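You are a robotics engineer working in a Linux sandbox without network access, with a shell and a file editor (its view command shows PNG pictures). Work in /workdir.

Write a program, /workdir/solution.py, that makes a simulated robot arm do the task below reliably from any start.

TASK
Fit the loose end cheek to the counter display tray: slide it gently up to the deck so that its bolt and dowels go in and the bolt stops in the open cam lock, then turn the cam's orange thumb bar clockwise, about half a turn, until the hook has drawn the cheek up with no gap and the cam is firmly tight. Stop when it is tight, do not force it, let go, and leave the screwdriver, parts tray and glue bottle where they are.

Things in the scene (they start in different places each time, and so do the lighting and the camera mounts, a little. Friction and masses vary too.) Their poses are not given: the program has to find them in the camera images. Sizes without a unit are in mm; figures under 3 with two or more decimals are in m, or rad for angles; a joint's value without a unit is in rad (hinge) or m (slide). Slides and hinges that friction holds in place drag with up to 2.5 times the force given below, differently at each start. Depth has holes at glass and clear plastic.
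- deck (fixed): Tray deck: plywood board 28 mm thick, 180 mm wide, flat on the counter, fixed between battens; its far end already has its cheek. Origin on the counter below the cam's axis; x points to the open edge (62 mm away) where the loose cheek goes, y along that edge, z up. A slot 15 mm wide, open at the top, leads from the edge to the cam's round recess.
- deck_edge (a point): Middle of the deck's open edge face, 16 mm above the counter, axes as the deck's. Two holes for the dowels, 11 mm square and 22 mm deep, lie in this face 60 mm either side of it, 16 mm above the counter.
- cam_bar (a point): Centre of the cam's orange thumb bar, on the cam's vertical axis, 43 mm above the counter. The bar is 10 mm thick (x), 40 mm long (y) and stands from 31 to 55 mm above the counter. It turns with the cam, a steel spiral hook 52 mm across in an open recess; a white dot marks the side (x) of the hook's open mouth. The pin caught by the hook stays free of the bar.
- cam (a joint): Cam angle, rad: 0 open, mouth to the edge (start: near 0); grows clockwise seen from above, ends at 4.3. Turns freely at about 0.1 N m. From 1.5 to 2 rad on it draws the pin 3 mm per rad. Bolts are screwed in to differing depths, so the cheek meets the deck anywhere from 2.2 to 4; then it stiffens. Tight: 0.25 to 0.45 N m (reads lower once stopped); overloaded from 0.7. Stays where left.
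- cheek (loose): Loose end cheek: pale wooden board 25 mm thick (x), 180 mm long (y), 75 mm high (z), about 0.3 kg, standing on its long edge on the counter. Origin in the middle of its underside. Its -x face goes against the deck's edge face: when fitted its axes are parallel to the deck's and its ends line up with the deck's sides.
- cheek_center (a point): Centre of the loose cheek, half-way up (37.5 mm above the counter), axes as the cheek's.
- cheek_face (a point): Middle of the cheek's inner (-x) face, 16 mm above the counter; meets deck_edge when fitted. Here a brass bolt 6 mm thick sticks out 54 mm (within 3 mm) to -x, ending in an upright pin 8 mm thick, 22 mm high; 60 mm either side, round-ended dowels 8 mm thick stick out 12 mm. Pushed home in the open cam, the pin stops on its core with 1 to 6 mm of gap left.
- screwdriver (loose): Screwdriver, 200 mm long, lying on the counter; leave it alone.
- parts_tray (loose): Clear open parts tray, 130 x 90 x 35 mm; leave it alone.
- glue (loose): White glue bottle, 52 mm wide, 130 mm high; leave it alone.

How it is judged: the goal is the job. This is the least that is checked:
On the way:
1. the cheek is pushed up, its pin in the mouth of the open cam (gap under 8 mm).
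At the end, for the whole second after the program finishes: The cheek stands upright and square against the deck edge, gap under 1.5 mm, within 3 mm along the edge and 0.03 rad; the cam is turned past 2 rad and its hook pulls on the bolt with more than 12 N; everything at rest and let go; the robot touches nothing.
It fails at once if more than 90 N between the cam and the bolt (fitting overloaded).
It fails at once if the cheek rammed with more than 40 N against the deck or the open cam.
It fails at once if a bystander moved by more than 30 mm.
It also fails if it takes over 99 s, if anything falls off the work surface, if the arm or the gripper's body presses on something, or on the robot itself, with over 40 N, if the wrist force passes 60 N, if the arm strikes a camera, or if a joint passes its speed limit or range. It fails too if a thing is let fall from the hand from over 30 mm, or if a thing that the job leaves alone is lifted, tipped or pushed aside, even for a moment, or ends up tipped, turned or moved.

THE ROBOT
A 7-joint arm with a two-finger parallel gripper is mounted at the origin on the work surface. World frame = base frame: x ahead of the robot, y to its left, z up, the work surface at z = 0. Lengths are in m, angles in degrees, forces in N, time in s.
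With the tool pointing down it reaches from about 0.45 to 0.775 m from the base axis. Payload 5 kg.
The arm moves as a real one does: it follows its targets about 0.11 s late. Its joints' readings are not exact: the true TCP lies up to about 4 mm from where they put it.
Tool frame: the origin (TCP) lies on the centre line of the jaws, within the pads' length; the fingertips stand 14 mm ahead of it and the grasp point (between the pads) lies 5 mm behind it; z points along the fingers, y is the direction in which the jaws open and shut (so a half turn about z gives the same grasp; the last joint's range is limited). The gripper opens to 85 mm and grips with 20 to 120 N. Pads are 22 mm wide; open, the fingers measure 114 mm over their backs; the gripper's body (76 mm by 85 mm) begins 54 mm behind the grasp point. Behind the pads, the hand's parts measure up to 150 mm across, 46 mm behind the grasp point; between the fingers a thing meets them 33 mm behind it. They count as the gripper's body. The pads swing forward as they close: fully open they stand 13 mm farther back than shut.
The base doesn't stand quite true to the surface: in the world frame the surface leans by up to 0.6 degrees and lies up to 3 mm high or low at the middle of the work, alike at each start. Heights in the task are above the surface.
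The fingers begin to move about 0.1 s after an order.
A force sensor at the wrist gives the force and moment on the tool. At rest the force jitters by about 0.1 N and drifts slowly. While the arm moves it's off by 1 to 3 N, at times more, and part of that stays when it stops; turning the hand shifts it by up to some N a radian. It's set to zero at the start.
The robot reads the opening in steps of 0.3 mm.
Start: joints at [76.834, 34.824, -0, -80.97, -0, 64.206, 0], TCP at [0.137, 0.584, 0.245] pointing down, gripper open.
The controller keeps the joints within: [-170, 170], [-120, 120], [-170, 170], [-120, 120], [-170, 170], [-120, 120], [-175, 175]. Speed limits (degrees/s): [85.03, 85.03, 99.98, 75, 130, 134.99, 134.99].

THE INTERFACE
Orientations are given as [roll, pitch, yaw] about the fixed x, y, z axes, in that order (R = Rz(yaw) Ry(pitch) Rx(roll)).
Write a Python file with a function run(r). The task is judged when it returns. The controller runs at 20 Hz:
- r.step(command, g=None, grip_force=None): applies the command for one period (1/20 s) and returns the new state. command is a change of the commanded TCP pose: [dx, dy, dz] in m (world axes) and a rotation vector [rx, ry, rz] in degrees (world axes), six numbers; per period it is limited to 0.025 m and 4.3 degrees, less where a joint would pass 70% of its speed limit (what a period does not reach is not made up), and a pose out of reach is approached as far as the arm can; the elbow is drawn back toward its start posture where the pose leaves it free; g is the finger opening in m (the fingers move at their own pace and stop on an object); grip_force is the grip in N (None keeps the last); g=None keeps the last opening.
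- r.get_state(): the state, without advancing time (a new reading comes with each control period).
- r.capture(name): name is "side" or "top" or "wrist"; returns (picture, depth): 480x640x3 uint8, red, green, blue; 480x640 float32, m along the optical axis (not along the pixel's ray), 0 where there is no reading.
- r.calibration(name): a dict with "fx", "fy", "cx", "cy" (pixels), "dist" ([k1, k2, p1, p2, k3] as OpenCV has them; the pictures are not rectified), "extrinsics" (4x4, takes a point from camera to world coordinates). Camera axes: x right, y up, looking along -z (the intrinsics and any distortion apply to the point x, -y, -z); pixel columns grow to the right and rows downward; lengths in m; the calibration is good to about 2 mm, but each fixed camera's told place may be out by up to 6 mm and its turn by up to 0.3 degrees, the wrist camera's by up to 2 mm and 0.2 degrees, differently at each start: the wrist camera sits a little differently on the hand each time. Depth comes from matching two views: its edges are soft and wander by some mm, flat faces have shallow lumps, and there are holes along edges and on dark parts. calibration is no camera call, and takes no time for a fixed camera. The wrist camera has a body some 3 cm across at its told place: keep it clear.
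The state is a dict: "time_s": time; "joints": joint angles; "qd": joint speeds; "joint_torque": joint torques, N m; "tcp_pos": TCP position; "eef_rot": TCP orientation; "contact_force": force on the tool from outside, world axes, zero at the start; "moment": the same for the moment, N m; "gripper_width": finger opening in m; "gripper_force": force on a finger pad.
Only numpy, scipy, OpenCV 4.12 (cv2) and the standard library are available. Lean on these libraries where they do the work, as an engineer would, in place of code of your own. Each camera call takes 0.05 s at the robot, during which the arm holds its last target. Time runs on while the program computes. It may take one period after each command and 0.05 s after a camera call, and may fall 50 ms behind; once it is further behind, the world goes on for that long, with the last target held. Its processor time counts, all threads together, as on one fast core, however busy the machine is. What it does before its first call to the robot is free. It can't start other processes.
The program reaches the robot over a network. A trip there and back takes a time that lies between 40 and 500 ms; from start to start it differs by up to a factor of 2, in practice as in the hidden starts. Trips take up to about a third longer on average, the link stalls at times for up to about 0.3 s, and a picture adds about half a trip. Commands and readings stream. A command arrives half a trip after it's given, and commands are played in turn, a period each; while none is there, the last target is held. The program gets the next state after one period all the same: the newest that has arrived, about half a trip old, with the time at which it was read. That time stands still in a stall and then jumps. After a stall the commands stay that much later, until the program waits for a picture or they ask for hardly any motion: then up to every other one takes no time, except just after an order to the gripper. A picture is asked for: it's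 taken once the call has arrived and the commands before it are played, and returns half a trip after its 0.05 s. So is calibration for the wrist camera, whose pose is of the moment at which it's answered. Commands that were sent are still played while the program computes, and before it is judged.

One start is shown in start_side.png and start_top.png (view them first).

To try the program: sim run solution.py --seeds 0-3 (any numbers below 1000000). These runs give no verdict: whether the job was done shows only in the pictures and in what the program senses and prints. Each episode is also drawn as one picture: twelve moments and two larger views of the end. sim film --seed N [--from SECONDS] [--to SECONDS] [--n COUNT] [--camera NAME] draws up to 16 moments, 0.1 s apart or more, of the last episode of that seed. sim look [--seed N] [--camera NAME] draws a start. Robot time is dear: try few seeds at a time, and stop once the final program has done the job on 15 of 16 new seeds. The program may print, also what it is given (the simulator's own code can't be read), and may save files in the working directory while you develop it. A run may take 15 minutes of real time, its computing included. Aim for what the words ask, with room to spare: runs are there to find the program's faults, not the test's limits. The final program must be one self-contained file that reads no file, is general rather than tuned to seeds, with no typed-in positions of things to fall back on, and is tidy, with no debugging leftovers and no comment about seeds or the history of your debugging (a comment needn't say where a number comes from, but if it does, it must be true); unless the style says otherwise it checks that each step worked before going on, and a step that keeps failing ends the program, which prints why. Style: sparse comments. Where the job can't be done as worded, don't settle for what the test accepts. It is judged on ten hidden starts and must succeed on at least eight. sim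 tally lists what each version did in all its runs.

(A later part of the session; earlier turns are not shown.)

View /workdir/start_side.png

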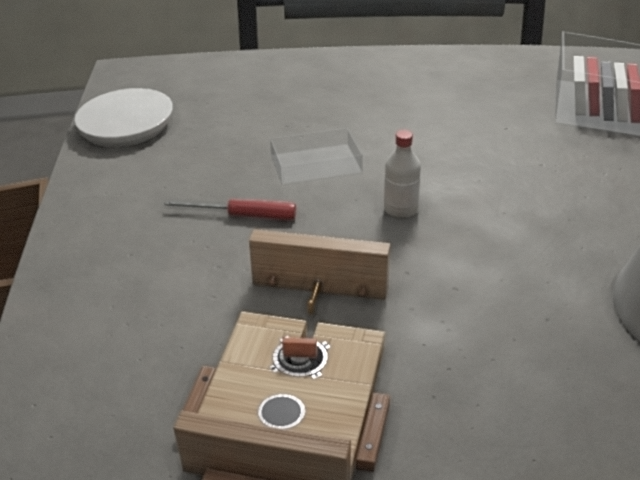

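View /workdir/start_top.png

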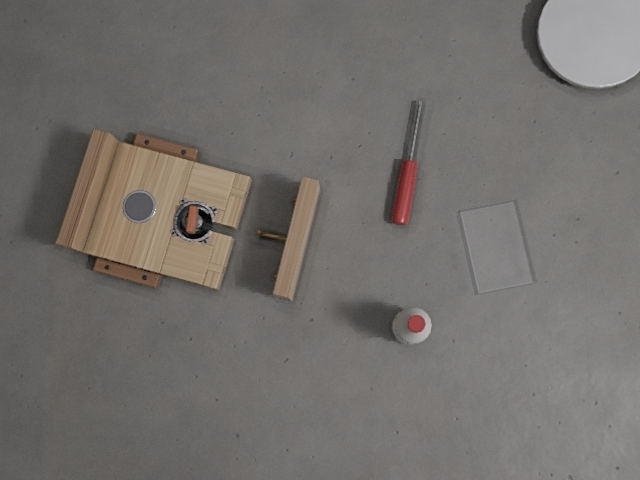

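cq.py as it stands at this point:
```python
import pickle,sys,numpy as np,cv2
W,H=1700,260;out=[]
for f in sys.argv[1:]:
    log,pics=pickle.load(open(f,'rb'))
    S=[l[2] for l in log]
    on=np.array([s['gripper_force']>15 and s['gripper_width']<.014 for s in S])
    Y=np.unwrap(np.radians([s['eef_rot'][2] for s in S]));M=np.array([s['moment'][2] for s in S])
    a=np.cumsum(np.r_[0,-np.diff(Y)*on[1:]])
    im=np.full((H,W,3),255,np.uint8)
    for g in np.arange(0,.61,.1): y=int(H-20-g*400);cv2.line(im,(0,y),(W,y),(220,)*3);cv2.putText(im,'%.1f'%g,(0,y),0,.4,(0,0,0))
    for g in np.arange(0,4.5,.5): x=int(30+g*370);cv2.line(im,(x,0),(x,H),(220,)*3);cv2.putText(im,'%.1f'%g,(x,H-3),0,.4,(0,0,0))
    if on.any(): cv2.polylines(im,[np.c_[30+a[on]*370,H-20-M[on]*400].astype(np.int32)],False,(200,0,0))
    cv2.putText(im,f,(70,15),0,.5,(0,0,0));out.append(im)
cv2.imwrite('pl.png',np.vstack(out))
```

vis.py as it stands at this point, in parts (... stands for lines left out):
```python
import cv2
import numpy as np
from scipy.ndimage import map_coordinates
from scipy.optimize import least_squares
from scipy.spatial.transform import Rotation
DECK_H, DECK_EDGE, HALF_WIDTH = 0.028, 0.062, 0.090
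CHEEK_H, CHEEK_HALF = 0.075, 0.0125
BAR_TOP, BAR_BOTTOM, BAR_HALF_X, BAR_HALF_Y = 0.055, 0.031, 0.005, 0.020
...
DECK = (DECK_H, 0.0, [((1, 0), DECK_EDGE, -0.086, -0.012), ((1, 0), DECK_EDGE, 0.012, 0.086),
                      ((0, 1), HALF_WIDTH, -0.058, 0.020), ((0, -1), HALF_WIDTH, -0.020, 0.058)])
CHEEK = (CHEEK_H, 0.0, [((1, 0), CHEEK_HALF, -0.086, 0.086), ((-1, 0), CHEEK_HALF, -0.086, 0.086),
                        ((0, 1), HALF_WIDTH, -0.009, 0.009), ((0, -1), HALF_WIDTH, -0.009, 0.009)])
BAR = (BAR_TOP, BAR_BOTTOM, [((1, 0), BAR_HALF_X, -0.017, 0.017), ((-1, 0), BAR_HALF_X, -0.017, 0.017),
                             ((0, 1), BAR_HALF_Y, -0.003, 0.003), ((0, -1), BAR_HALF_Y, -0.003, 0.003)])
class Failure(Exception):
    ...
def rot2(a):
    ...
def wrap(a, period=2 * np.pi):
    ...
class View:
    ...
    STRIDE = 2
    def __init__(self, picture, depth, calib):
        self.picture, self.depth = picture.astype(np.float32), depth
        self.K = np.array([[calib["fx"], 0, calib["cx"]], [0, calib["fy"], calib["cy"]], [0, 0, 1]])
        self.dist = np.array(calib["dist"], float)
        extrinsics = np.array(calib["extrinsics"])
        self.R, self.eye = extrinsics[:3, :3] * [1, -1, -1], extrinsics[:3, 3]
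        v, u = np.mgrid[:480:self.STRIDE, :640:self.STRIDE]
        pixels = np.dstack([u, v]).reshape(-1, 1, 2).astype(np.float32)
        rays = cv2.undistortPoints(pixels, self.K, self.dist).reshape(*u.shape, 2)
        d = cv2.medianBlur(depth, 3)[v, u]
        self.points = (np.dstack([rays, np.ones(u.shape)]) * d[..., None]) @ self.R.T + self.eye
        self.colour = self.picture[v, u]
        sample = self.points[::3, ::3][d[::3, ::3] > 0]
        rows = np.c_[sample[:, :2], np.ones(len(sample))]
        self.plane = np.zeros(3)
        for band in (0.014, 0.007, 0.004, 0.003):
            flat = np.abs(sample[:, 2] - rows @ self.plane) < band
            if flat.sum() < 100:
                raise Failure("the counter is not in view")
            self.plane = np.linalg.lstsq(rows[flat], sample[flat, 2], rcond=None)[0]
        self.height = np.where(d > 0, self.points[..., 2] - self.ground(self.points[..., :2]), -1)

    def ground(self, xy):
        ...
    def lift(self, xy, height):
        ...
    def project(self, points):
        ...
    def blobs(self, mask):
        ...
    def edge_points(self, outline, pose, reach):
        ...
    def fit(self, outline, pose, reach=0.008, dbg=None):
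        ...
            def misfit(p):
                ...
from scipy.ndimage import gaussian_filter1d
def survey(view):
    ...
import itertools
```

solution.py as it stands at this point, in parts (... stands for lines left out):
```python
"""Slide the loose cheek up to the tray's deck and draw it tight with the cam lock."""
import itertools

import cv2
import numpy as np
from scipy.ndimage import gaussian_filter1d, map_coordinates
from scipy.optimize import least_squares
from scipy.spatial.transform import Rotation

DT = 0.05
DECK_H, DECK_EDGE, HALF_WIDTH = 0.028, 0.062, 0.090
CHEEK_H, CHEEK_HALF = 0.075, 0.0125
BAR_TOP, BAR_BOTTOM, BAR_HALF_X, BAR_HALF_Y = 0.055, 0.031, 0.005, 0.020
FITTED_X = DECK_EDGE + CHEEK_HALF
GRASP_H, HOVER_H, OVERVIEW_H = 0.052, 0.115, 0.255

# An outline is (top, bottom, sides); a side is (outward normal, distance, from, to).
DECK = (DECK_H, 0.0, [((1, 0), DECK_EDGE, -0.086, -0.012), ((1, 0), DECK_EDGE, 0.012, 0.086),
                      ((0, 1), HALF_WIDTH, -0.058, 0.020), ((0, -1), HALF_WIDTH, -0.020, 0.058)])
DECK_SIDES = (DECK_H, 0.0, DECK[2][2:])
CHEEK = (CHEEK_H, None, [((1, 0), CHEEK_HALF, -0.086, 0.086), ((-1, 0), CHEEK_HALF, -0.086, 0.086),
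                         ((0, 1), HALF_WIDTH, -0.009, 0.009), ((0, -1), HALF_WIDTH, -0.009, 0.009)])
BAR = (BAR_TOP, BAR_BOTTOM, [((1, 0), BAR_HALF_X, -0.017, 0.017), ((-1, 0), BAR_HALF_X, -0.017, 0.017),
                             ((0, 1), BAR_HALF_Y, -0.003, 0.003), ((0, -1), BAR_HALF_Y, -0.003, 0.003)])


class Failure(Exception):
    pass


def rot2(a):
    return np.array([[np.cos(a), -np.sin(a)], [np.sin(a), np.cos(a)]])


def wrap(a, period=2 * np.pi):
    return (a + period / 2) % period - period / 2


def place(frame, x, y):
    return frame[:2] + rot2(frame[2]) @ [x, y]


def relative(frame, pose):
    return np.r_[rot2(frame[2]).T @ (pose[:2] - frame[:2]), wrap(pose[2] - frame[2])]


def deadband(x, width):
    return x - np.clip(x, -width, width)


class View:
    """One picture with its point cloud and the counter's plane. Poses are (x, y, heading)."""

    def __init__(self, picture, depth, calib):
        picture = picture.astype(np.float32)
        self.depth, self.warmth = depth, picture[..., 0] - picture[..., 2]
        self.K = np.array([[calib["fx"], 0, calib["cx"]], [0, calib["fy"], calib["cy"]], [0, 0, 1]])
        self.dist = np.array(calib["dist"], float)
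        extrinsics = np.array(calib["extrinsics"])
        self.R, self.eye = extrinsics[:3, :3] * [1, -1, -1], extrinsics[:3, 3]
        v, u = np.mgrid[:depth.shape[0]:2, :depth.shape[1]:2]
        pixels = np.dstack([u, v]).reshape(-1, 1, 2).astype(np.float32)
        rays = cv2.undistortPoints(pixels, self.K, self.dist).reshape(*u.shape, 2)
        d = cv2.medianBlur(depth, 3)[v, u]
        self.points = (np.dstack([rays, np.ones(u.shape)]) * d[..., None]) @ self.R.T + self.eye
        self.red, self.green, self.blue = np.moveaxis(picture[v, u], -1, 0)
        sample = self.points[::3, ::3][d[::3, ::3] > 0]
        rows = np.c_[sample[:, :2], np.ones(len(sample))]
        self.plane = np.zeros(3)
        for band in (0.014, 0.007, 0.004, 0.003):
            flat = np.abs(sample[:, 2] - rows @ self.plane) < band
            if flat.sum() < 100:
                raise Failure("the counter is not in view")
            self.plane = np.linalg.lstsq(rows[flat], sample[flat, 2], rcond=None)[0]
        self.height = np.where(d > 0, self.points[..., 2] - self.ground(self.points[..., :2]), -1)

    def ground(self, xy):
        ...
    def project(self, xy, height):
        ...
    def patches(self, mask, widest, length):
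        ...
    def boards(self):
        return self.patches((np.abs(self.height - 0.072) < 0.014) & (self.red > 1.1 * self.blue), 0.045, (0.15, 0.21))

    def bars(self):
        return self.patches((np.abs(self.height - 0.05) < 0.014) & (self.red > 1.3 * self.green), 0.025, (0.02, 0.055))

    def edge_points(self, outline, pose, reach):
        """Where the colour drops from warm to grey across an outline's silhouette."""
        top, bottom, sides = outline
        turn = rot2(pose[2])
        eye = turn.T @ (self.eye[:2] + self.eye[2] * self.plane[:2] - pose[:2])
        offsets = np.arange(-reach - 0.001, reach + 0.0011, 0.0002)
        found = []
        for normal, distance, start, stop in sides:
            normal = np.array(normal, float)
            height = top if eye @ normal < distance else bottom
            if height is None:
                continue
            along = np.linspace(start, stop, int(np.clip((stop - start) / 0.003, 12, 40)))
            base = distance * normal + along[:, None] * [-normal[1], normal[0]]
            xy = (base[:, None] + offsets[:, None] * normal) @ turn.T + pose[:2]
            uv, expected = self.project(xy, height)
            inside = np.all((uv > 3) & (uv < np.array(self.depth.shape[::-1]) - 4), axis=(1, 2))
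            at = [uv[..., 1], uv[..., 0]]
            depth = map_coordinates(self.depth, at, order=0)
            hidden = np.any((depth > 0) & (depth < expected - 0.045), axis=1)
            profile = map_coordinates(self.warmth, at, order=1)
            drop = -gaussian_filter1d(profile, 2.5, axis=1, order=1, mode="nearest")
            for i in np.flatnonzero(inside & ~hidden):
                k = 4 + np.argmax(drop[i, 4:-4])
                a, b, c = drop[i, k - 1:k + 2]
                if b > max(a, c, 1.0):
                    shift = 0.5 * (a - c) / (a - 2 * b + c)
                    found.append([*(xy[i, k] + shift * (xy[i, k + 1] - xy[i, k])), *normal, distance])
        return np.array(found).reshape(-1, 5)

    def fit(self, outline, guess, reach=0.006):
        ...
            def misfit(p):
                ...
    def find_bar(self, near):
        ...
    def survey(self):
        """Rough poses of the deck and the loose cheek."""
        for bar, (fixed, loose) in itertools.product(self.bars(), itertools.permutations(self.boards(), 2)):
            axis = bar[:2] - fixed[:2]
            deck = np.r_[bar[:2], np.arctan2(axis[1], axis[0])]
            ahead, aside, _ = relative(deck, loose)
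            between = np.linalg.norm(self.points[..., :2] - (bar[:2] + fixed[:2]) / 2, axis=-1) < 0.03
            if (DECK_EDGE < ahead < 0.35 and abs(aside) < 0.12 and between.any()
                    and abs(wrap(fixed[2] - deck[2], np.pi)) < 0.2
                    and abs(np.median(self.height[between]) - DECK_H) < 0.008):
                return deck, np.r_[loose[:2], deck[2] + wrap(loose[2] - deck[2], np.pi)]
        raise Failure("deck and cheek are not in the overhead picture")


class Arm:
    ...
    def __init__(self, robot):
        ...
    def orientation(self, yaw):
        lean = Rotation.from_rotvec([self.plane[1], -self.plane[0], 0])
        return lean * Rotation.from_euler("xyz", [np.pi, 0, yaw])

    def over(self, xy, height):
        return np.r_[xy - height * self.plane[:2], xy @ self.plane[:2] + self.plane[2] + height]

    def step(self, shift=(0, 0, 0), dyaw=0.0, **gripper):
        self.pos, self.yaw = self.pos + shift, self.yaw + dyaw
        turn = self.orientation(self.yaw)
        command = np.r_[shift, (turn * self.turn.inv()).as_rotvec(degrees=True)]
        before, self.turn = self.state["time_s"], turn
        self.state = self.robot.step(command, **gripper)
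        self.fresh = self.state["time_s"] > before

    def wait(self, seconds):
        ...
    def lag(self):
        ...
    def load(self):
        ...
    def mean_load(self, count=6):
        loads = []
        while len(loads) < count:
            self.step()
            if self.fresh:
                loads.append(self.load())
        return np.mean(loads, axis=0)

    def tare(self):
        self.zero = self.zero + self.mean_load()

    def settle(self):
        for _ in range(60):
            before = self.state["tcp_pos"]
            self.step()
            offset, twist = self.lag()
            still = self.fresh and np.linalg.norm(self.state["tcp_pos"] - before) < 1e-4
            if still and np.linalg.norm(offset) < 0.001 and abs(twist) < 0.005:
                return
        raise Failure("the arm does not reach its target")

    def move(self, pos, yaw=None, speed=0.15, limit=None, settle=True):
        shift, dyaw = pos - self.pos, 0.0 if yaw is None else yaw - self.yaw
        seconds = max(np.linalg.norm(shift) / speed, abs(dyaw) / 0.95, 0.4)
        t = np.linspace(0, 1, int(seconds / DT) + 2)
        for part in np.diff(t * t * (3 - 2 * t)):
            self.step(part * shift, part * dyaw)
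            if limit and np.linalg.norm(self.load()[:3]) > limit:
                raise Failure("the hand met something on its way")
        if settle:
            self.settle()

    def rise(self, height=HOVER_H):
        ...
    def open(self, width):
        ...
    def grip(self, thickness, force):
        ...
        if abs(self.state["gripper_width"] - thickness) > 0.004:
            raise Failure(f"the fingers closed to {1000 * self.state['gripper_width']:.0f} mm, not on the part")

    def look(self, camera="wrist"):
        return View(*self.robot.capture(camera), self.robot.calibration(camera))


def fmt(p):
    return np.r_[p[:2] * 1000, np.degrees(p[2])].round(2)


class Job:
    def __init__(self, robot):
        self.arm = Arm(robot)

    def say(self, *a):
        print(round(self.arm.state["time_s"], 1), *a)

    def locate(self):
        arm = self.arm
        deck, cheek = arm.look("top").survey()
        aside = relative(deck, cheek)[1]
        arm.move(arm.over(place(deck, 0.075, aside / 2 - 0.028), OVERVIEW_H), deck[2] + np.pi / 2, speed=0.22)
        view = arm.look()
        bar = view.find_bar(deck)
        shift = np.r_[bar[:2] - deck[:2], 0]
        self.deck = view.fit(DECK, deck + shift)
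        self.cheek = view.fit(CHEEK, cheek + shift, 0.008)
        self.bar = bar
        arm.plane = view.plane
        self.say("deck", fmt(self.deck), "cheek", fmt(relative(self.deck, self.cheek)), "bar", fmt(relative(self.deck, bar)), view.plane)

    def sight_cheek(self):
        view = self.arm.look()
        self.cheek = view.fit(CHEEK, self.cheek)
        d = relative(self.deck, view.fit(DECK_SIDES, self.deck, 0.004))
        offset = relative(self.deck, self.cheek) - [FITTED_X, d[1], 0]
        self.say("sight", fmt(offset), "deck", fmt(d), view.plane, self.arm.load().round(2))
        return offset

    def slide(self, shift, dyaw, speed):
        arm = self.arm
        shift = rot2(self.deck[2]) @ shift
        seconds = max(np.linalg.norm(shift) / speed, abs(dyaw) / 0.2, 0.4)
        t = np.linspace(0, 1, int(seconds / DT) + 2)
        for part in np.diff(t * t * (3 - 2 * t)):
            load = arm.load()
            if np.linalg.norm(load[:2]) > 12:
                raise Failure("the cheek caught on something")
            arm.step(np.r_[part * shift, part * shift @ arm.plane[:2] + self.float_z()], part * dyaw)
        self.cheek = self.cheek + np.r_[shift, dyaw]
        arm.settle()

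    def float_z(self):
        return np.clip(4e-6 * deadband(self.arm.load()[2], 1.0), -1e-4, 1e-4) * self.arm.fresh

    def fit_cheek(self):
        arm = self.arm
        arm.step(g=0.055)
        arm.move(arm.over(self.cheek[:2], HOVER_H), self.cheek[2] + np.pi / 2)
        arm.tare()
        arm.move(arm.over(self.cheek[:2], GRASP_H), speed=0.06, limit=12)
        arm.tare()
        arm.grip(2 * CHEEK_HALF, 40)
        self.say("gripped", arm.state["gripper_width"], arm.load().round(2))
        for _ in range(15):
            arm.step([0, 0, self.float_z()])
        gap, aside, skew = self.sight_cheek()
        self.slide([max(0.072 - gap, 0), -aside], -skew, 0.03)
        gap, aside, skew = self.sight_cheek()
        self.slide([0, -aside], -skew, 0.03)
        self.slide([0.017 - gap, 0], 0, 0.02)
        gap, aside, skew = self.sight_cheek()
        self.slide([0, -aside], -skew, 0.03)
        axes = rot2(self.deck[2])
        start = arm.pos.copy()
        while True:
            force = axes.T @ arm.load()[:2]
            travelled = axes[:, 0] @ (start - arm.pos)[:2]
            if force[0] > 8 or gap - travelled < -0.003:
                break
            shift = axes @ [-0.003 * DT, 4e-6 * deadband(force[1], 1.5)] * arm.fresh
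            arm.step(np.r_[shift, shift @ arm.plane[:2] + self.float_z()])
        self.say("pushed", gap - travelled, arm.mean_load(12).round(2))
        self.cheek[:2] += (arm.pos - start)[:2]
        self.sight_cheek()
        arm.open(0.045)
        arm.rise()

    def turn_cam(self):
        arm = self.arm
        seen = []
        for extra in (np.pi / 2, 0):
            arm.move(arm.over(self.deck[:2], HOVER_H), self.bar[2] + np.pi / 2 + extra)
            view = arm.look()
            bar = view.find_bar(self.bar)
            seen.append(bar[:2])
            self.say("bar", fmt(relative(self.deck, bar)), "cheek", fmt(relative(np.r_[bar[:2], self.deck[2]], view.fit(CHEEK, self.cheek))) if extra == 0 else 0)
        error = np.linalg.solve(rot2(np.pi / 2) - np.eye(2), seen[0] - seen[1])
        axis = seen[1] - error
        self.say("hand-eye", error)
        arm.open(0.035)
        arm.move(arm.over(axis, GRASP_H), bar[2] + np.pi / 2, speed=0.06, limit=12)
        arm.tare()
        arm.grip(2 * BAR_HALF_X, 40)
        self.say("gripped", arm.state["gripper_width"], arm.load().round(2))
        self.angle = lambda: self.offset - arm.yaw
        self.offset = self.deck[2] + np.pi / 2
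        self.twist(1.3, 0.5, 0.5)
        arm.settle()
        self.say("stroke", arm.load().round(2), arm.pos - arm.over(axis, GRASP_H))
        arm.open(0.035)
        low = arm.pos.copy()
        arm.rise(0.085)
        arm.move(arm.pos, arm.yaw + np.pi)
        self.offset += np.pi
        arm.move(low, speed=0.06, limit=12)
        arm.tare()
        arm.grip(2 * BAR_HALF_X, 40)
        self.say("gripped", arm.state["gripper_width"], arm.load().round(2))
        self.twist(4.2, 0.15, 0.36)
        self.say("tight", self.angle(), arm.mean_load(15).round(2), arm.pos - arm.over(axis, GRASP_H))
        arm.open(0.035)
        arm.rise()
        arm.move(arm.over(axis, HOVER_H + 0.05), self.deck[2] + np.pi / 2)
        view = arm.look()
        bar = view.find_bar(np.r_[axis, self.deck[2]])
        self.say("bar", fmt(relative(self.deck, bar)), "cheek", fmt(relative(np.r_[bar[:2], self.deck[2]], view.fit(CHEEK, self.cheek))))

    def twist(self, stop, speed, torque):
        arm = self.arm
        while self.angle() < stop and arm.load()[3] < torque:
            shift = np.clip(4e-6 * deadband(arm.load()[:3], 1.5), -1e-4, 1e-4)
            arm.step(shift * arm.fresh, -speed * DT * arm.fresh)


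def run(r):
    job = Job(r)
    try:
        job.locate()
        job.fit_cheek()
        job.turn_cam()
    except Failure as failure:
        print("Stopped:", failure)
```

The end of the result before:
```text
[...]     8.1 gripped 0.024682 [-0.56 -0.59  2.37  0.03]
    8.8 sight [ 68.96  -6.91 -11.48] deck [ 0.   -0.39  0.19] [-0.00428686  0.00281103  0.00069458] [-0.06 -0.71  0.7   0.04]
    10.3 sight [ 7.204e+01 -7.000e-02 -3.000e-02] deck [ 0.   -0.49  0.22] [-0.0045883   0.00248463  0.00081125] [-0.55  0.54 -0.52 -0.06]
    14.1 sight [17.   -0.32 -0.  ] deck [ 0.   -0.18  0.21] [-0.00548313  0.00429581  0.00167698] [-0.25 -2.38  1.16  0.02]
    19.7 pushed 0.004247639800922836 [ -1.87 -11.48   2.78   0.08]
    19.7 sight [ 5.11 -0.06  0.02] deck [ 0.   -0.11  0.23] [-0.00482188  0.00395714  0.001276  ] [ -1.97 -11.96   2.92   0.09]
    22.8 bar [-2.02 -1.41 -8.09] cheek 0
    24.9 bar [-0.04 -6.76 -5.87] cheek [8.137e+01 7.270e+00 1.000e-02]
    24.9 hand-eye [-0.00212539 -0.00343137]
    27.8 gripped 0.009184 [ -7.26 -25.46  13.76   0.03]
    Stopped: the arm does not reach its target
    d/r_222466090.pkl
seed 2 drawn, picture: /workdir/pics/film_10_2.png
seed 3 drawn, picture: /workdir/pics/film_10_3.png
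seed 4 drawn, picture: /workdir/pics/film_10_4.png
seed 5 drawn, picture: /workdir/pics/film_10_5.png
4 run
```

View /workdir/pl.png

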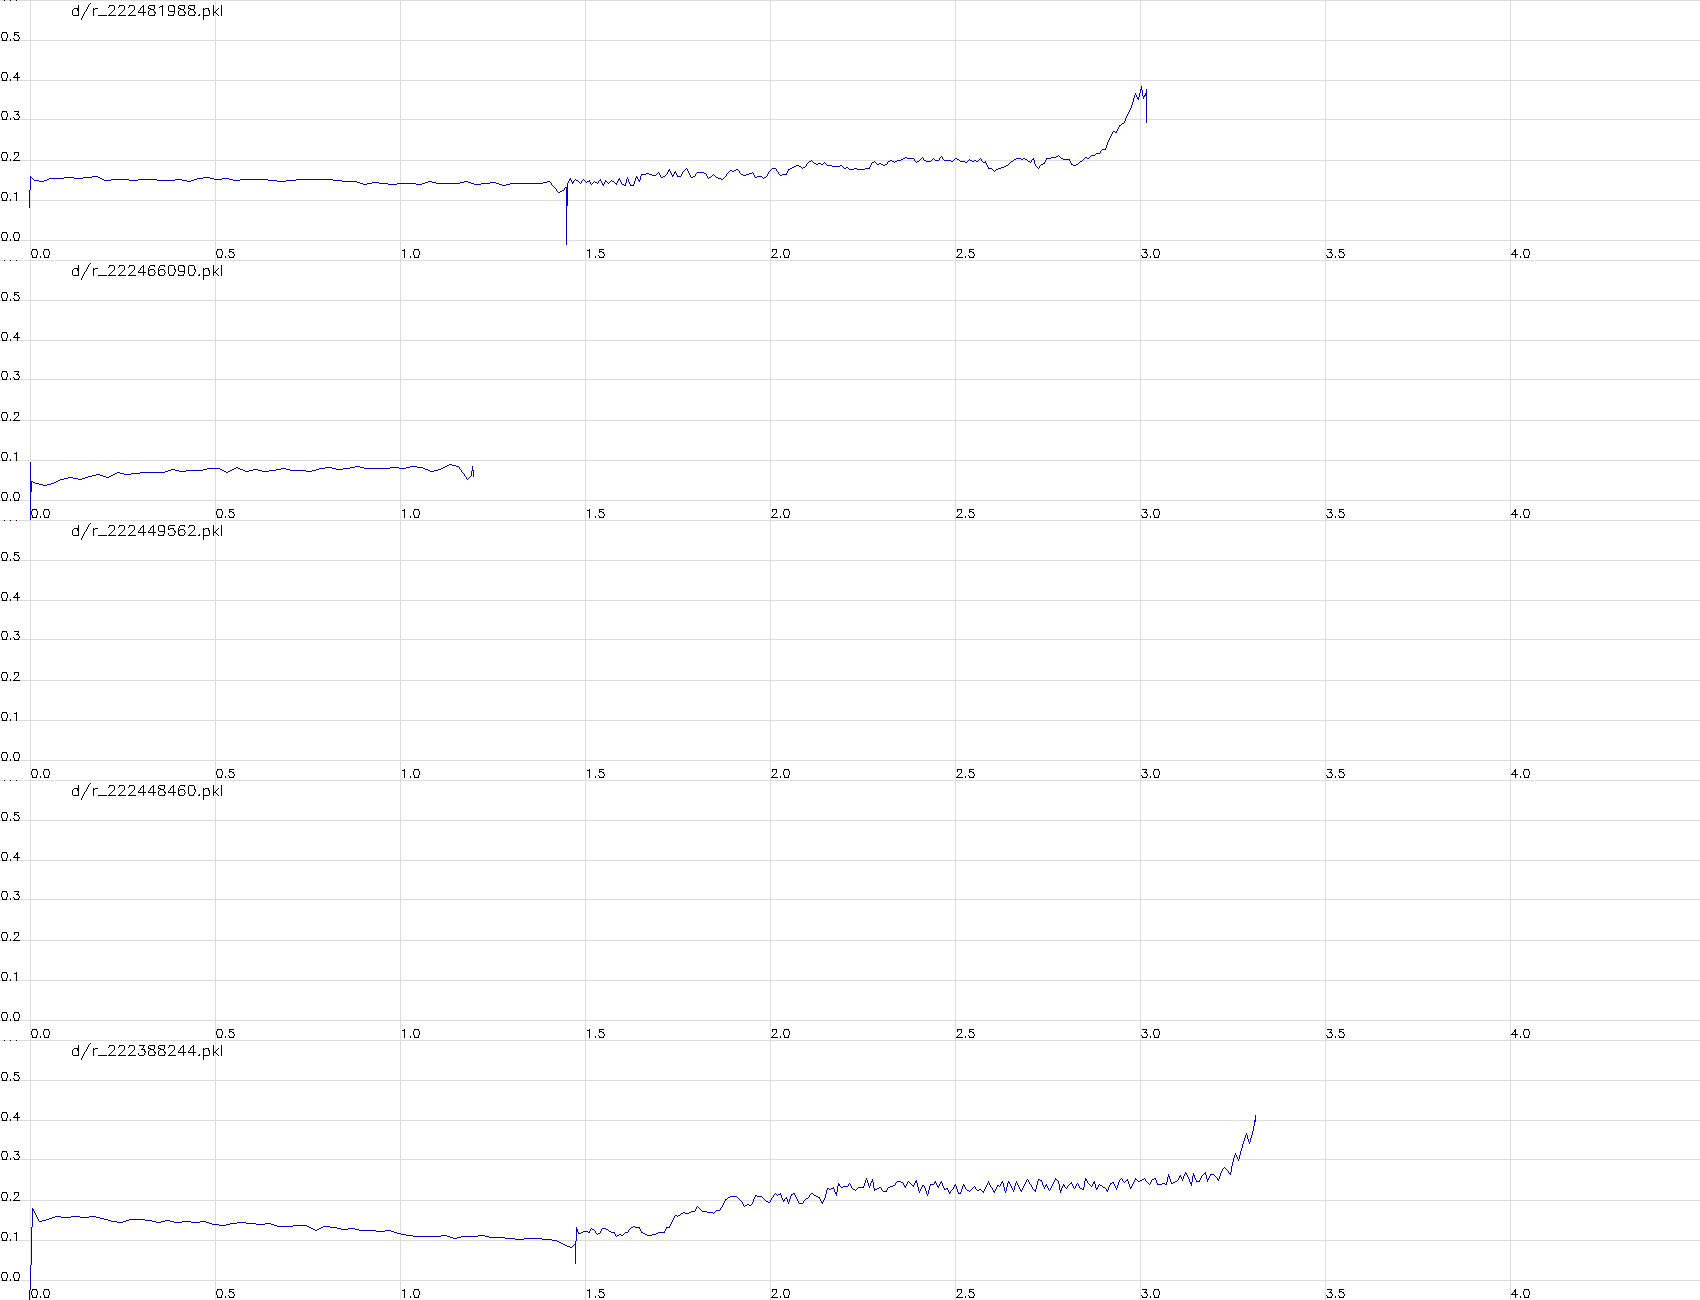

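```bash
cd /workdir; python3 - <<'E'
import pickle,cv2,numpy as np
import solution as S
ims=[]
for f in ['222449562','222448460']:
    log,p=pickle.load(open(f'd/r_{f}.pkl','rb')); ims.append(p[-1][1][0][...,::-1])
log,p=pickle.load(open('d/r_222466090.pkl','rb'))
ims.append(p[-3][1][0][...,::-1])
for q in p[-2:]: ims.append(q[1][0][...,::-1])
v=S.View(*q[1],q[2]); print([S.fmt(b) for b in v.bars()])
m=((np.abs(v.height - 0.05) < 0.014)*120+ (v.red > 1.3 * v.green)*60).astype(np.uint8)
ims.append(cv2.cvtColor(cv2.resize(m,(640,480),interpolation=0),cv2.COLOR_GRAY2BGR))
cv2.imwrite('m.png',np.vstack([np.hstack(ims[:3]),np.hstack(ims[3:])]))
E
```

View /workdir/m.png

```text
[array([564.31,  86.52,  73.9 ]), array([543.32, 241.4 ,  83.62])]
```

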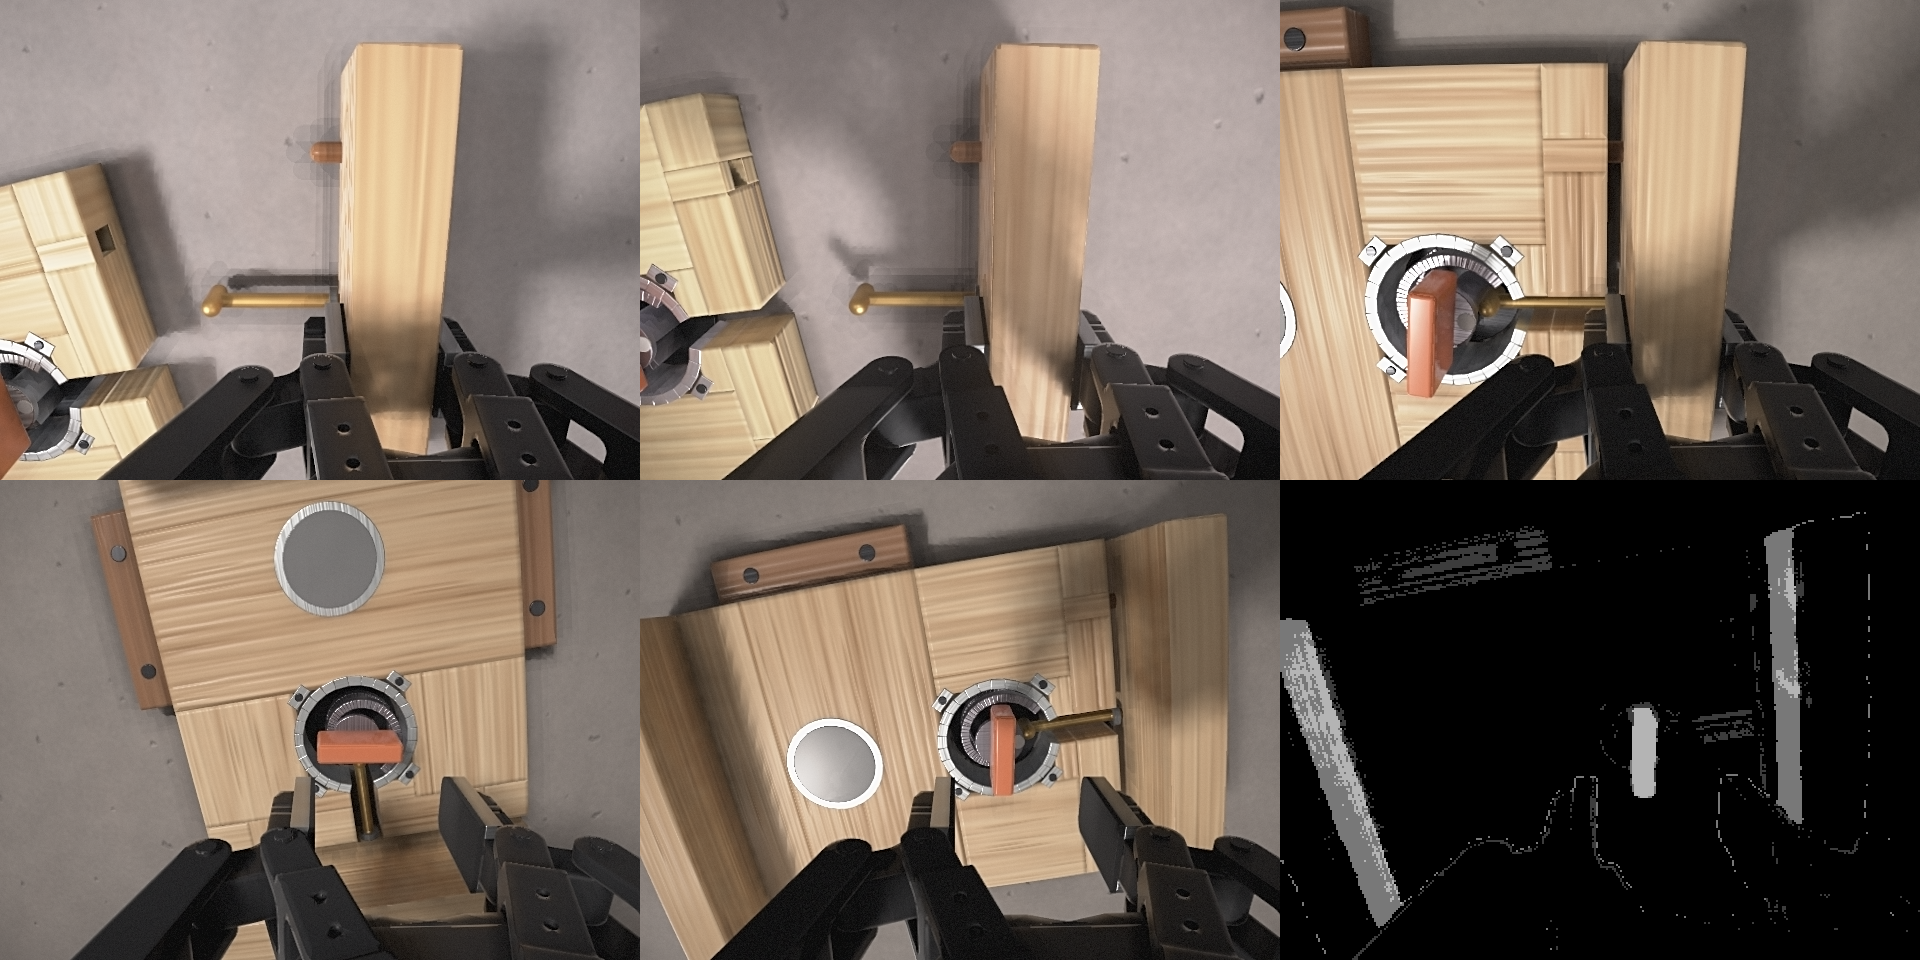

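```bash
cd /workdir; python3 - <<'E'
s=open('solution.py').read()
head=s[:s.index('def fmt(p):')]
def rep(a,b):
    global head
    assert head.count(a)==1,a
    head=head.replace(a,b)
a=head.index('DT = 0.05');b=head.index('class Failure')
head=head[:a]+'''DT = 0.05
DECK_H, DECK_EDGE, HALF_WIDTH = 0.028, 0.062, 0.090
CHEEK_H, CHEEK_HALF = 0.075, 0.0125
BAR_TOP, BAR_BOTTOM, BAR_HALF_X, BAR_HALF_Y = 0.055, 0.031, 0.005, 0.020
FITTED_X = DECK_EDGE + CHEEK_HALF

GRASP_H, HOVER_H, OVERVIEW_H = 0.052, 0.120, 0.255
PIN_CLEAR, DOWELS_CLEAR, HOME_GAP = 0.072, 0.017, 0.0075
GRIP_FORCE, PUSH_FORCE, BUMP_FORCE = 40.0, 7.0, 12.0
REGRIP_ANGLE, LOCKED_ANGLE, END_ANGLE = 1.2, 2.0, 4.28
TIGHT_TORQUE, TIGHT_RISE, MAX_TORQUE = 0.40, 0.15, 0.55

# tint weighs (red, green, blue); a side is (outward normal, distance, from, to).
Outline = namedtuple("Outline", "tint top bottom sides")
WOOD, ORANGE = (1, 0, -1), (1, -1, 0)
DECK_SIDES = Outline(WOOD, DECK_H, 0.0, [
    ((0, 1), HALF_WIDTH, -0.058, 0.020), ((0, -1), HALF_WIDTH, -0.020, 0.058)])
DECK = Outline(WOOD, DECK_H, 0.0, DECK_SIDES.sides + [
    ((1, 0), DECK_EDGE, -0.086, -0.012), ((1, 0), DECK_EDGE, 0.012, 0.086)])
CHEEK = Outline(WOOD, CHEEK_H, None, [
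    ((1, 0), CHEEK_HALF, -0.086, 0.086), ((-1, 0), CHEEK_HALF, -0.086, 0.086),
    ((0, 1), HALF_WIDTH, -0.009, 0.009), ((0, -1), HALF_WIDTH, -0.009, 0.009)])
BAR = Outline(ORANGE, BAR_TOP, BAR_BOTTOM, [
    ((1, 0), BAR_HALF_X, -0.017, 0.017), ((-1, 0), BAR_HALF_X, -0.017, 0.017),
    ((0, 1), BAR_HALF_Y, -0.003, 0.003), ((0, -1), BAR_HALF_Y, -0.003, 0.003)])


'''+head[b:]
rep('import itertools\n','import itertools\nfrom collections import namedtuple\n')
rep('''def rot2(a):''','''def retry(step, recover=None, tries=3):
    for _ in range(tries - 1):
        try:
            return step()
        except Failure as failure:
            print("Trying again:", failure)
            if recover:
                recover()
    return step()


def rot2(a):''')
rep('''class View:''','''def eased(seconds):
    """Each period's share of a motion that starts and stops smoothly."""
    t = np.linspace(0, 1, int(max(seconds, 0.4) / DT) + 2)
    return np.diff(t * t * (3 - 2 * t))


class View:''')
rep('''        picture = picture.astype(np.float32)
        self.depth, self.warmth = depth, picture[..., 0] - picture[..., 2]
''','''        self.picture, self.depth = picture.astype(np.float32), depth
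''')
rep('np.moveaxis(picture[v, u]','np.moveaxis(self.picture[v, u]')
rep('''        return self.patches((np.abs(self.height - 0.072) < 0.014) & (self.red > 1.1 * self.blue), 0.045, (0.15, 0.21))''',
'''        mask = (np.abs(self.height - 0.072) < 0.014) & (self.red > 1.1 * self.blue)
        return self.patches(mask, 0.045, (0.15, 0.21))''')
rep('''        return self.patches((np.abs(self.height - 0.05) < 0.014) & (self.red > 1.3 * self.green), 0.025, (0.02, 0.055))''',
'''        mask = (np.abs(self.height - 0.05) < 0.014) & (self.red > 1.3 * self.green)
        return self.patches(mask, 0.025, (0.02, 0.055))''')
rep('''"""Where the colour drops from warm to grey across an outline's silhouette."""
        top, bottom, sides = outline
''','''"""Where the tint drops across an outline's silhouette: rows of x, y, normal, distance."""
        tinted = self.picture @ np.float32(outline.tint)
''')
rep('in sides:','in outline.sides:')
rep('height = top if eye @ normal < distance else bottom','height = outline.top if eye @ normal < distance else outline.bottom')
rep('self.warmth','tinted')
rep('''            between = np.linalg.norm(self.points[..., :2] - (bar[:2] + fixed[:2]) / 2, axis=-1) < 0.03
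            if (DECK_EDGE < ahead < 0.35 and abs(aside) < 0.12 and between.any()
''','''            beside_fixed = place([*fixed[:2], deck[2]], 0.04, 0)
            spot = np.linalg.norm(self.points[..., :2] - beside_fixed, axis=-1) < 0.015
            if (DECK_EDGE < ahead < 0.35 and abs(aside) < 0.12 and spot.any()
''')
rep('self.height[between]','self.height[spot]')
rep('''        seconds = max(np.linalg.norm(shift) / speed, abs(dyaw) / 0.95, 0.4)
        t = np.linspace(0, 1, int(seconds / DT) + 2)
        for part in np.diff(t * t * (3 - 2 * t)):
            self.step(part * shift, part * dyaw)
            if limit and np.linalg.norm(self.load()[:3]) > limit:
''','''        for part in eased(max(np.linalg.norm(shift) / speed, abs(dyaw) / 0.95)):
            self.step(part * shift, part * dyaw)
            if guarded and np.linalg.norm(self.load()[:3]) > BUMP_FORCE:
''')
rep('limit=None, settle','guarded=False, settle')
rep('''    def tare(self):''','''    def give(self, slack):
        """A small shift that yields to any force beyond the slack."""
        return np.clip(6e-6 * deadband(self.load()[:3], slack), -1.5e-4, 1.5e-4) * self.fresh

    def tare(self):''')
a=head.index('    def rise(');b=head.index('    def open(')
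head=head[:a]+head[b:]
a=head.index('    def grip(');b=head.index('    def look(')
head=head[:a]+'''    def grip(self, xy, yaw, thickness):
        """Come down from above on a part and close on it."""
        self.open(thickness + 0.028)
        self.move(self.over(xy, self.height()), yaw)
        self.tare()
        self.move(self.over(xy, GRASP_H), speed=0.05, guarded=True)
        self.tare()
        self.step(g=0.0, grip_force=GRIP_FORCE)
        for _ in range(60):
            self.step()
            if self.state["gripper_force"] > GRIP_FORCE / 2:
                break
        self.wait(0.2)
        width = self.state["gripper_width"]
        if abs(width - thickness) > 0.004:
            raise Failure(f"the fingers closed to {1000 * width:.0f} mm, not on the part")
        for _ in range(40):
            self.step(self.give(1.0))
            if np.abs(self.load()[:3]).max() < 2.5:
                return
        raise Failure("the hand stays strained against the part")

    def let_go(self, height=HOVER_H):
        if self.height() < height:
            self.open(min(self.state["gripper_width"] + 0.022, 0.08))
            self.move(self.over(self.pos[:2], height), speed=0.1, settle=False)

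'''+head[b:]
rep('''    def step(self, shift''','''    def height(self):
        return self.pos[2] - self.over(self.pos[:2], 0)[2]

    def step(self, shift''')
body='''class Job:
    def __init__(self, robot):
        self.arm = Arm(robot)
        self.deck = self.cheek = self.axis = self.camera_offset = None
        self.angle = 0.0
        self.turning = []

    def survey(self):
        arm = self.arm
        self.deck, self.cheek = arm.look("top").survey()
        calib = arm.robot.calibration("wrist")
        self.camera_offset = rot2(arm.yaw).T @ (np.array(calib["extrinsics"])[:2, 3] - arm.pos[:2])

    def look_down(self, xy, height, yaw):
        """A wrist picture from straight above xy."""
        self.arm.move(self.arm.over(xy - rot2(yaw) @ self.camera_offset, height), yaw, speed=0.22)
        return self.arm.look()

    def take_cheek(self):
        arm = self.arm
        aside = relative(self.deck, self.cheek)[1]
        view = self.look_down(place(self.deck, 0.053, aside / 2 + 0.045), OVERVIEW_H, self.deck[2] + np.pi / 2)
        shift = np.r_[view.find_bar(self.deck)[:2] - self.deck[:2], 0]
        self.deck, self.cheek = view.fit(DECK, self.deck + shift), view.fit(CHEEK, self.cheek + shift, 0.008)
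        arm.plane = view.plane
        arm.move(arm.over(self.cheek[:2], HOVER_H), self.cheek[2] + np.pi / 2)
        arm.grip(self.cheek[:2], arm.yaw, 2 * CHEEK_HALF)
        arm.settle()
        self.cheek = arm.look().fit(CHEEK, self.cheek)

    def offset(self):
        """The cheek's gap, offset along the edge and skew."""
        return relative(self.deck, self.cheek) - [FITTED_X, 0, 0]

    def nudge(self, shift, dyaw=0.0):
        """One period's slide of the held cheek in the deck's axes, floating on the counter."""
        arm = self.arm
        shift = rot2(self.deck[2]) @ shift
        self.cheek = self.cheek + np.r_[shift, dyaw]
        arm.step(np.r_[shift, shift @ arm.plane[:2] + arm.give(1.0)[2]], dyaw)

    def resistance(self):
        return rot2(self.deck[2]).T @ self.arm.load()[:2]

    def slide_to(self, gap, speed):
        error = np.array([gap, 0, 0]) - self.offset()
        for part in eased(max(np.linalg.norm(error[:2]) / speed, abs(error[2]) / 0.15)):
            self.nudge(part * error[:2], part * error[2])
            if self.resistance() @ error[:2] < -BUMP_FORCE * np.linalg.norm(error[:2]):
                raise Failure("the cheek caught on something")
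        self.arm.settle()

    def sight(self):
        """Measure the held cheek against the deck's side in one picture."""
        view = self.arm.look()
        self.cheek = view.fit(CHEEK, self.cheek, 0.004)
        aside = relative(self.deck, view.fit(DECK_SIDES, self.deck, 0.004))[1]
        self.deck[:2] = place(self.deck, 0, aside)

    def line_up(self, gap, speed, tolerance):
        for _ in range(4):
            self.slide_to(gap, speed)
            self.sight()
            if np.all(np.abs(self.offset() - [gap, 0, 0]) < [0.002, tolerance, 0.008]):
                return
        raise Failure("the cheek does not line up with the deck")

    def back_off(self):
        while self.offset()[0] < DOWELS_CLEAR:
            self.nudge([0.01 * DT, 0])
            if self.resistance()[0] < -2 * BUMP_FORCE:
                raise Failure("the cheek is stuck")

    def push_home(self):
        arm = self.arm
        self.line_up(DOWELS_CLEAR, 0.018, 0.0006)
        axes = rot2(self.deck[2])
        deadline = arm.state["time_s"] + 15
        while self.resistance()[0] < PUSH_FORCE:
            if self.offset()[0] < -0.004 or arm.state["time_s"] > deadline:
                raise Failure("the pin met no stop")
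            in_step = arm.fresh and -arm.lag()[0][:2] @ axes[:, 0] < 0.0015
            self.nudge([-0.003 * DT * in_step, arm.give(2.0)[:2] @ axes[:, 1]])
        arm.wait(0.5)
        for _ in range(40):
            if self.resistance()[0] < 4:
                break
            self.nudge([0.001 * DT * arm.fresh, 0])
        arm.wait(0.3)
        self.sight()
        if self.offset()[0] > HOME_GAP:
            raise Failure(f"the cheek stopped {1000 * self.offset()[0]:.1f} mm from the deck")

    def inspect(self, yaw):
        """The bar's pose and the cheek's offset, seen from above the cam."""
        view = self.look_down(self.deck[:2], HOVER_H + 0.03, yaw)
        bar = view.find_bar(self.deck - [0, 0, self.angle])
        if np.linalg.norm(bar[:2] - self.deck[:2]) > 0.004:
            raise Failure("the thumb bar is not on the cam's axis")
        self.angle = self.deck[2] - bar[2]
        return bar, relative(np.r_[bar[:2], self.deck[2]], view.fit(CHEEK, self.cheek)) - [FITTED_X, 0, 0]

    def find_axis(self):
        """Two views a quarter turn apart cancel the error of the camera's mount."""
        turned = self.look_down(self.deck[:2], HOVER_H + 0.03, self.deck[2] + np.pi).find_bar(self.deck)
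        bar, (gap, _, _) = self.inspect(self.deck[2] + np.pi / 2)
        error = np.linalg.solve(rot2(np.pi / 2) - np.eye(2), turned[:2] - bar[:2])
        if np.linalg.norm(error) > 0.006:
            raise Failure("the two views of the thumb bar disagree")
        if gap > HOME_GAP:
            raise Failure(f"the cheek has slipped back to {1000 * gap:.1f} mm from the deck")
        self.axis = bar[:2] - error
        print(f"Cheek pushed home, {1000 * gap:.1f} mm of gap left.")

    def grip_bar(self, half_turns):
        yaw = self.deck[2] - self.angle + np.pi / 2 + half_turns * np.pi
        self.arm.grip(self.axis, yaw, 2 * BAR_HALF_X)

    def twist(self, speed):
        """One period's clockwise turn, kept close to the readings; returns the smoothed torque."""
        arm = self.arm
        turn = speed * DT * (arm.fresh and abs(arm.lag()[1]) < 0.01 + 0.35 * speed)
        arm.step(arm.give(2.0), -turn)
        self.angle += turn
        self.turning.append((self.angle, arm.load()[3]))
        if np.linalg.norm(arm.load()[:3]) > 2 * BUMP_FORCE or abs(arm.load()[3]) > MAX_TORQUE + 0.05:
            raise Failure("the hand is strained against the cam")
        if arm.state["time_s"] > 95:
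            raise Failure("time is up")
        return np.mean([torque for _, torque in self.turning[-3:]])

    def catch_pin(self):
        self.grip_bar(0)
        while self.angle < REGRIP_ANGLE:
            if self.twist(0.4) > TIGHT_TORQUE:
                raise Failure("the cam jams before it has caught the pin")
        self.arm.wait(0.4)

    def tighten(self):
        """Turn until the torque is in the tight range and well above the cam's running drag."""
        self.grip_bar(1)
        torque, target = 0.0, TIGHT_TORQUE
        while torque < target:
            if self.angle > END_ANGLE:
                raise Failure("the cam reached its end without getting tight")
            torque = self.twist(0.15 if torque < target - 0.08 else 0.03)
            drag = [t for angle, t in self.turning if 0.2 < self.angle - angle < 0.45] or [0.0]
            target = np.clip(np.median(drag) + TIGHT_RISE, TIGHT_TORQUE, MAX_TORQUE)
        held = self.arm.mean_load(12)[3]
        if self.angle < LOCKED_ANGLE:
            raise Failure("the cam jams before it has drawn the cheek up")
        if held < 0.25:
            raise Failure("the cam gave way again")
        self.axis = self.arm.pos[:2] + GRASP_H * self.arm.plane[:2]
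        print(f"Cam tight at {torque:.2f} N m, {held:.2f} N m once stopped.")

    def check(self):
        _, (gap, aside, skew) = self.inspect(self.deck[2] + np.pi / 2)
        result = (f"gap {1000 * gap:.1f} mm, {1000 * aside:.1f} mm along the edge, "
                  f"skew {skew:.3f} rad, cam at {self.angle:.2f} rad")
        if gap > 0.001 or abs(aside) > 0.003 or abs(skew) > 0.02 or self.angle < LOCKED_ANGLE:
            raise Failure("the cheek is not drawn up: " + result)
        print("Cheek fitted:", result)


def run(r):
    job = Job(r)
    arm = job.arm
    try:
        retry(job.survey)
        retry(job.take_cheek, arm.let_go)
        retry(lambda: job.line_up(PIN_CLEAR, 0.025, 0.0015))
        retry(job.push_home, job.back_off)
        arm.let_go()
        retry(job.find_axis)
        retry(job.catch_pin, arm.let_go, tries=2)
        arm.let_go(0.085)
        retry(job.tighten, arm.let_go, tries=2)
        arm.let_go()
        retry(job.check)
    except Failure as failure:
        print("Stopped:", failure)
        arm.let_go()
'''
body=body.replace("        self.axis = self.arm.pos[:2] + GRASP_H * self.arm.plane[:2]\n","")
open('solution.py','w').write(head+body)
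E
cat solution.py tail.py > dev.py; sim run dev.py --seeds 2,4,5,6 | cut -c1-170; python3 cq.py $(ls -t d/r_* | head -4)
```

View /workdir/pl.png

```text
seed 2: ran (63.59 s, 0.07 s of it while the program computed)
  peaks (forces smoothed over 0.04 s; joint_speed as a share of its limit): {'wrist_N': 11.93, 'joint_speed': 0.55}
  printed:
    Cheek pushed home, 4.5 mm of gap left.
    Cam tight at 0.40 N m, 0.42 N m once stopped.
    Cheek fitted: gap -0.5 mm, -0.8 mm along the edge, skew -0.000 rad, cam at 3.60 rad
    d/r_222652610.pkl
seed 4: ran (57.86 s, 0.11 s of it while the program computed)
  peaks (forces smoothed over 0.04 s; joint_speed as a share of its limit): {'wrist_N': 11.26, 'joint_speed': 0.55}
  printed:
    Cheek pushed home, 0.8 mm of gap left.
    Cam tight at 0.41 N m, 0.43 N m once stopped.
    Cheek fitted: gap -1.1 mm, -0.3 mm along the edge, skew 0.002 rad, cam at 2.66 rad
    d/r_222647164.pkl
seed 5: ran (66.63 s, 0.12 s of it while the program computed)
  peaks (forces smoothed over 0.04 s; joint_speed as a share of its limit): {'wrist_N': 11.04, 'joint_speed': 0.54}
  printed:
    Cheek pushed home, 6.2 mm of gap left.
    Cam tight at 0.41 N m, 0.43 N m once stopped.
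    Cheek fitted: gap -0.1 mm, -1.3 mm along the edge, skew 0.001 rad, cam at 4.03 rad
    d/r_222655791.pkl
seed 6: ran (59.77 s, 0.12 s of it while the program computed)
  peaks (forces smoothed over 0.04 s; joint_speed as a share of its limit): {'wrist_N': 11.78, 'joint_speed': 0.54}
  printed:
    Cheek pushed home, 1.9 mm of gap left.
    Cam tight at 0.40 N m, 0.40 N m once stopped.
    Cheek fitted: gap -0.5 mm, -1.1 mm along the edge, skew 0.000 rad, cam at 2.91 rad
    d/r_222648281.pkl
seed 2 drawn, picture: /workdir/pics/film_14_2.png
seed 4 drawn, picture: /workdir/pics/film_14_4.png
seed 5 drawn, picture: /workdir/pics/film_14_5.png
seed 6 drawn, picture: /workdir/pics/film_14_6.png
4 run
```

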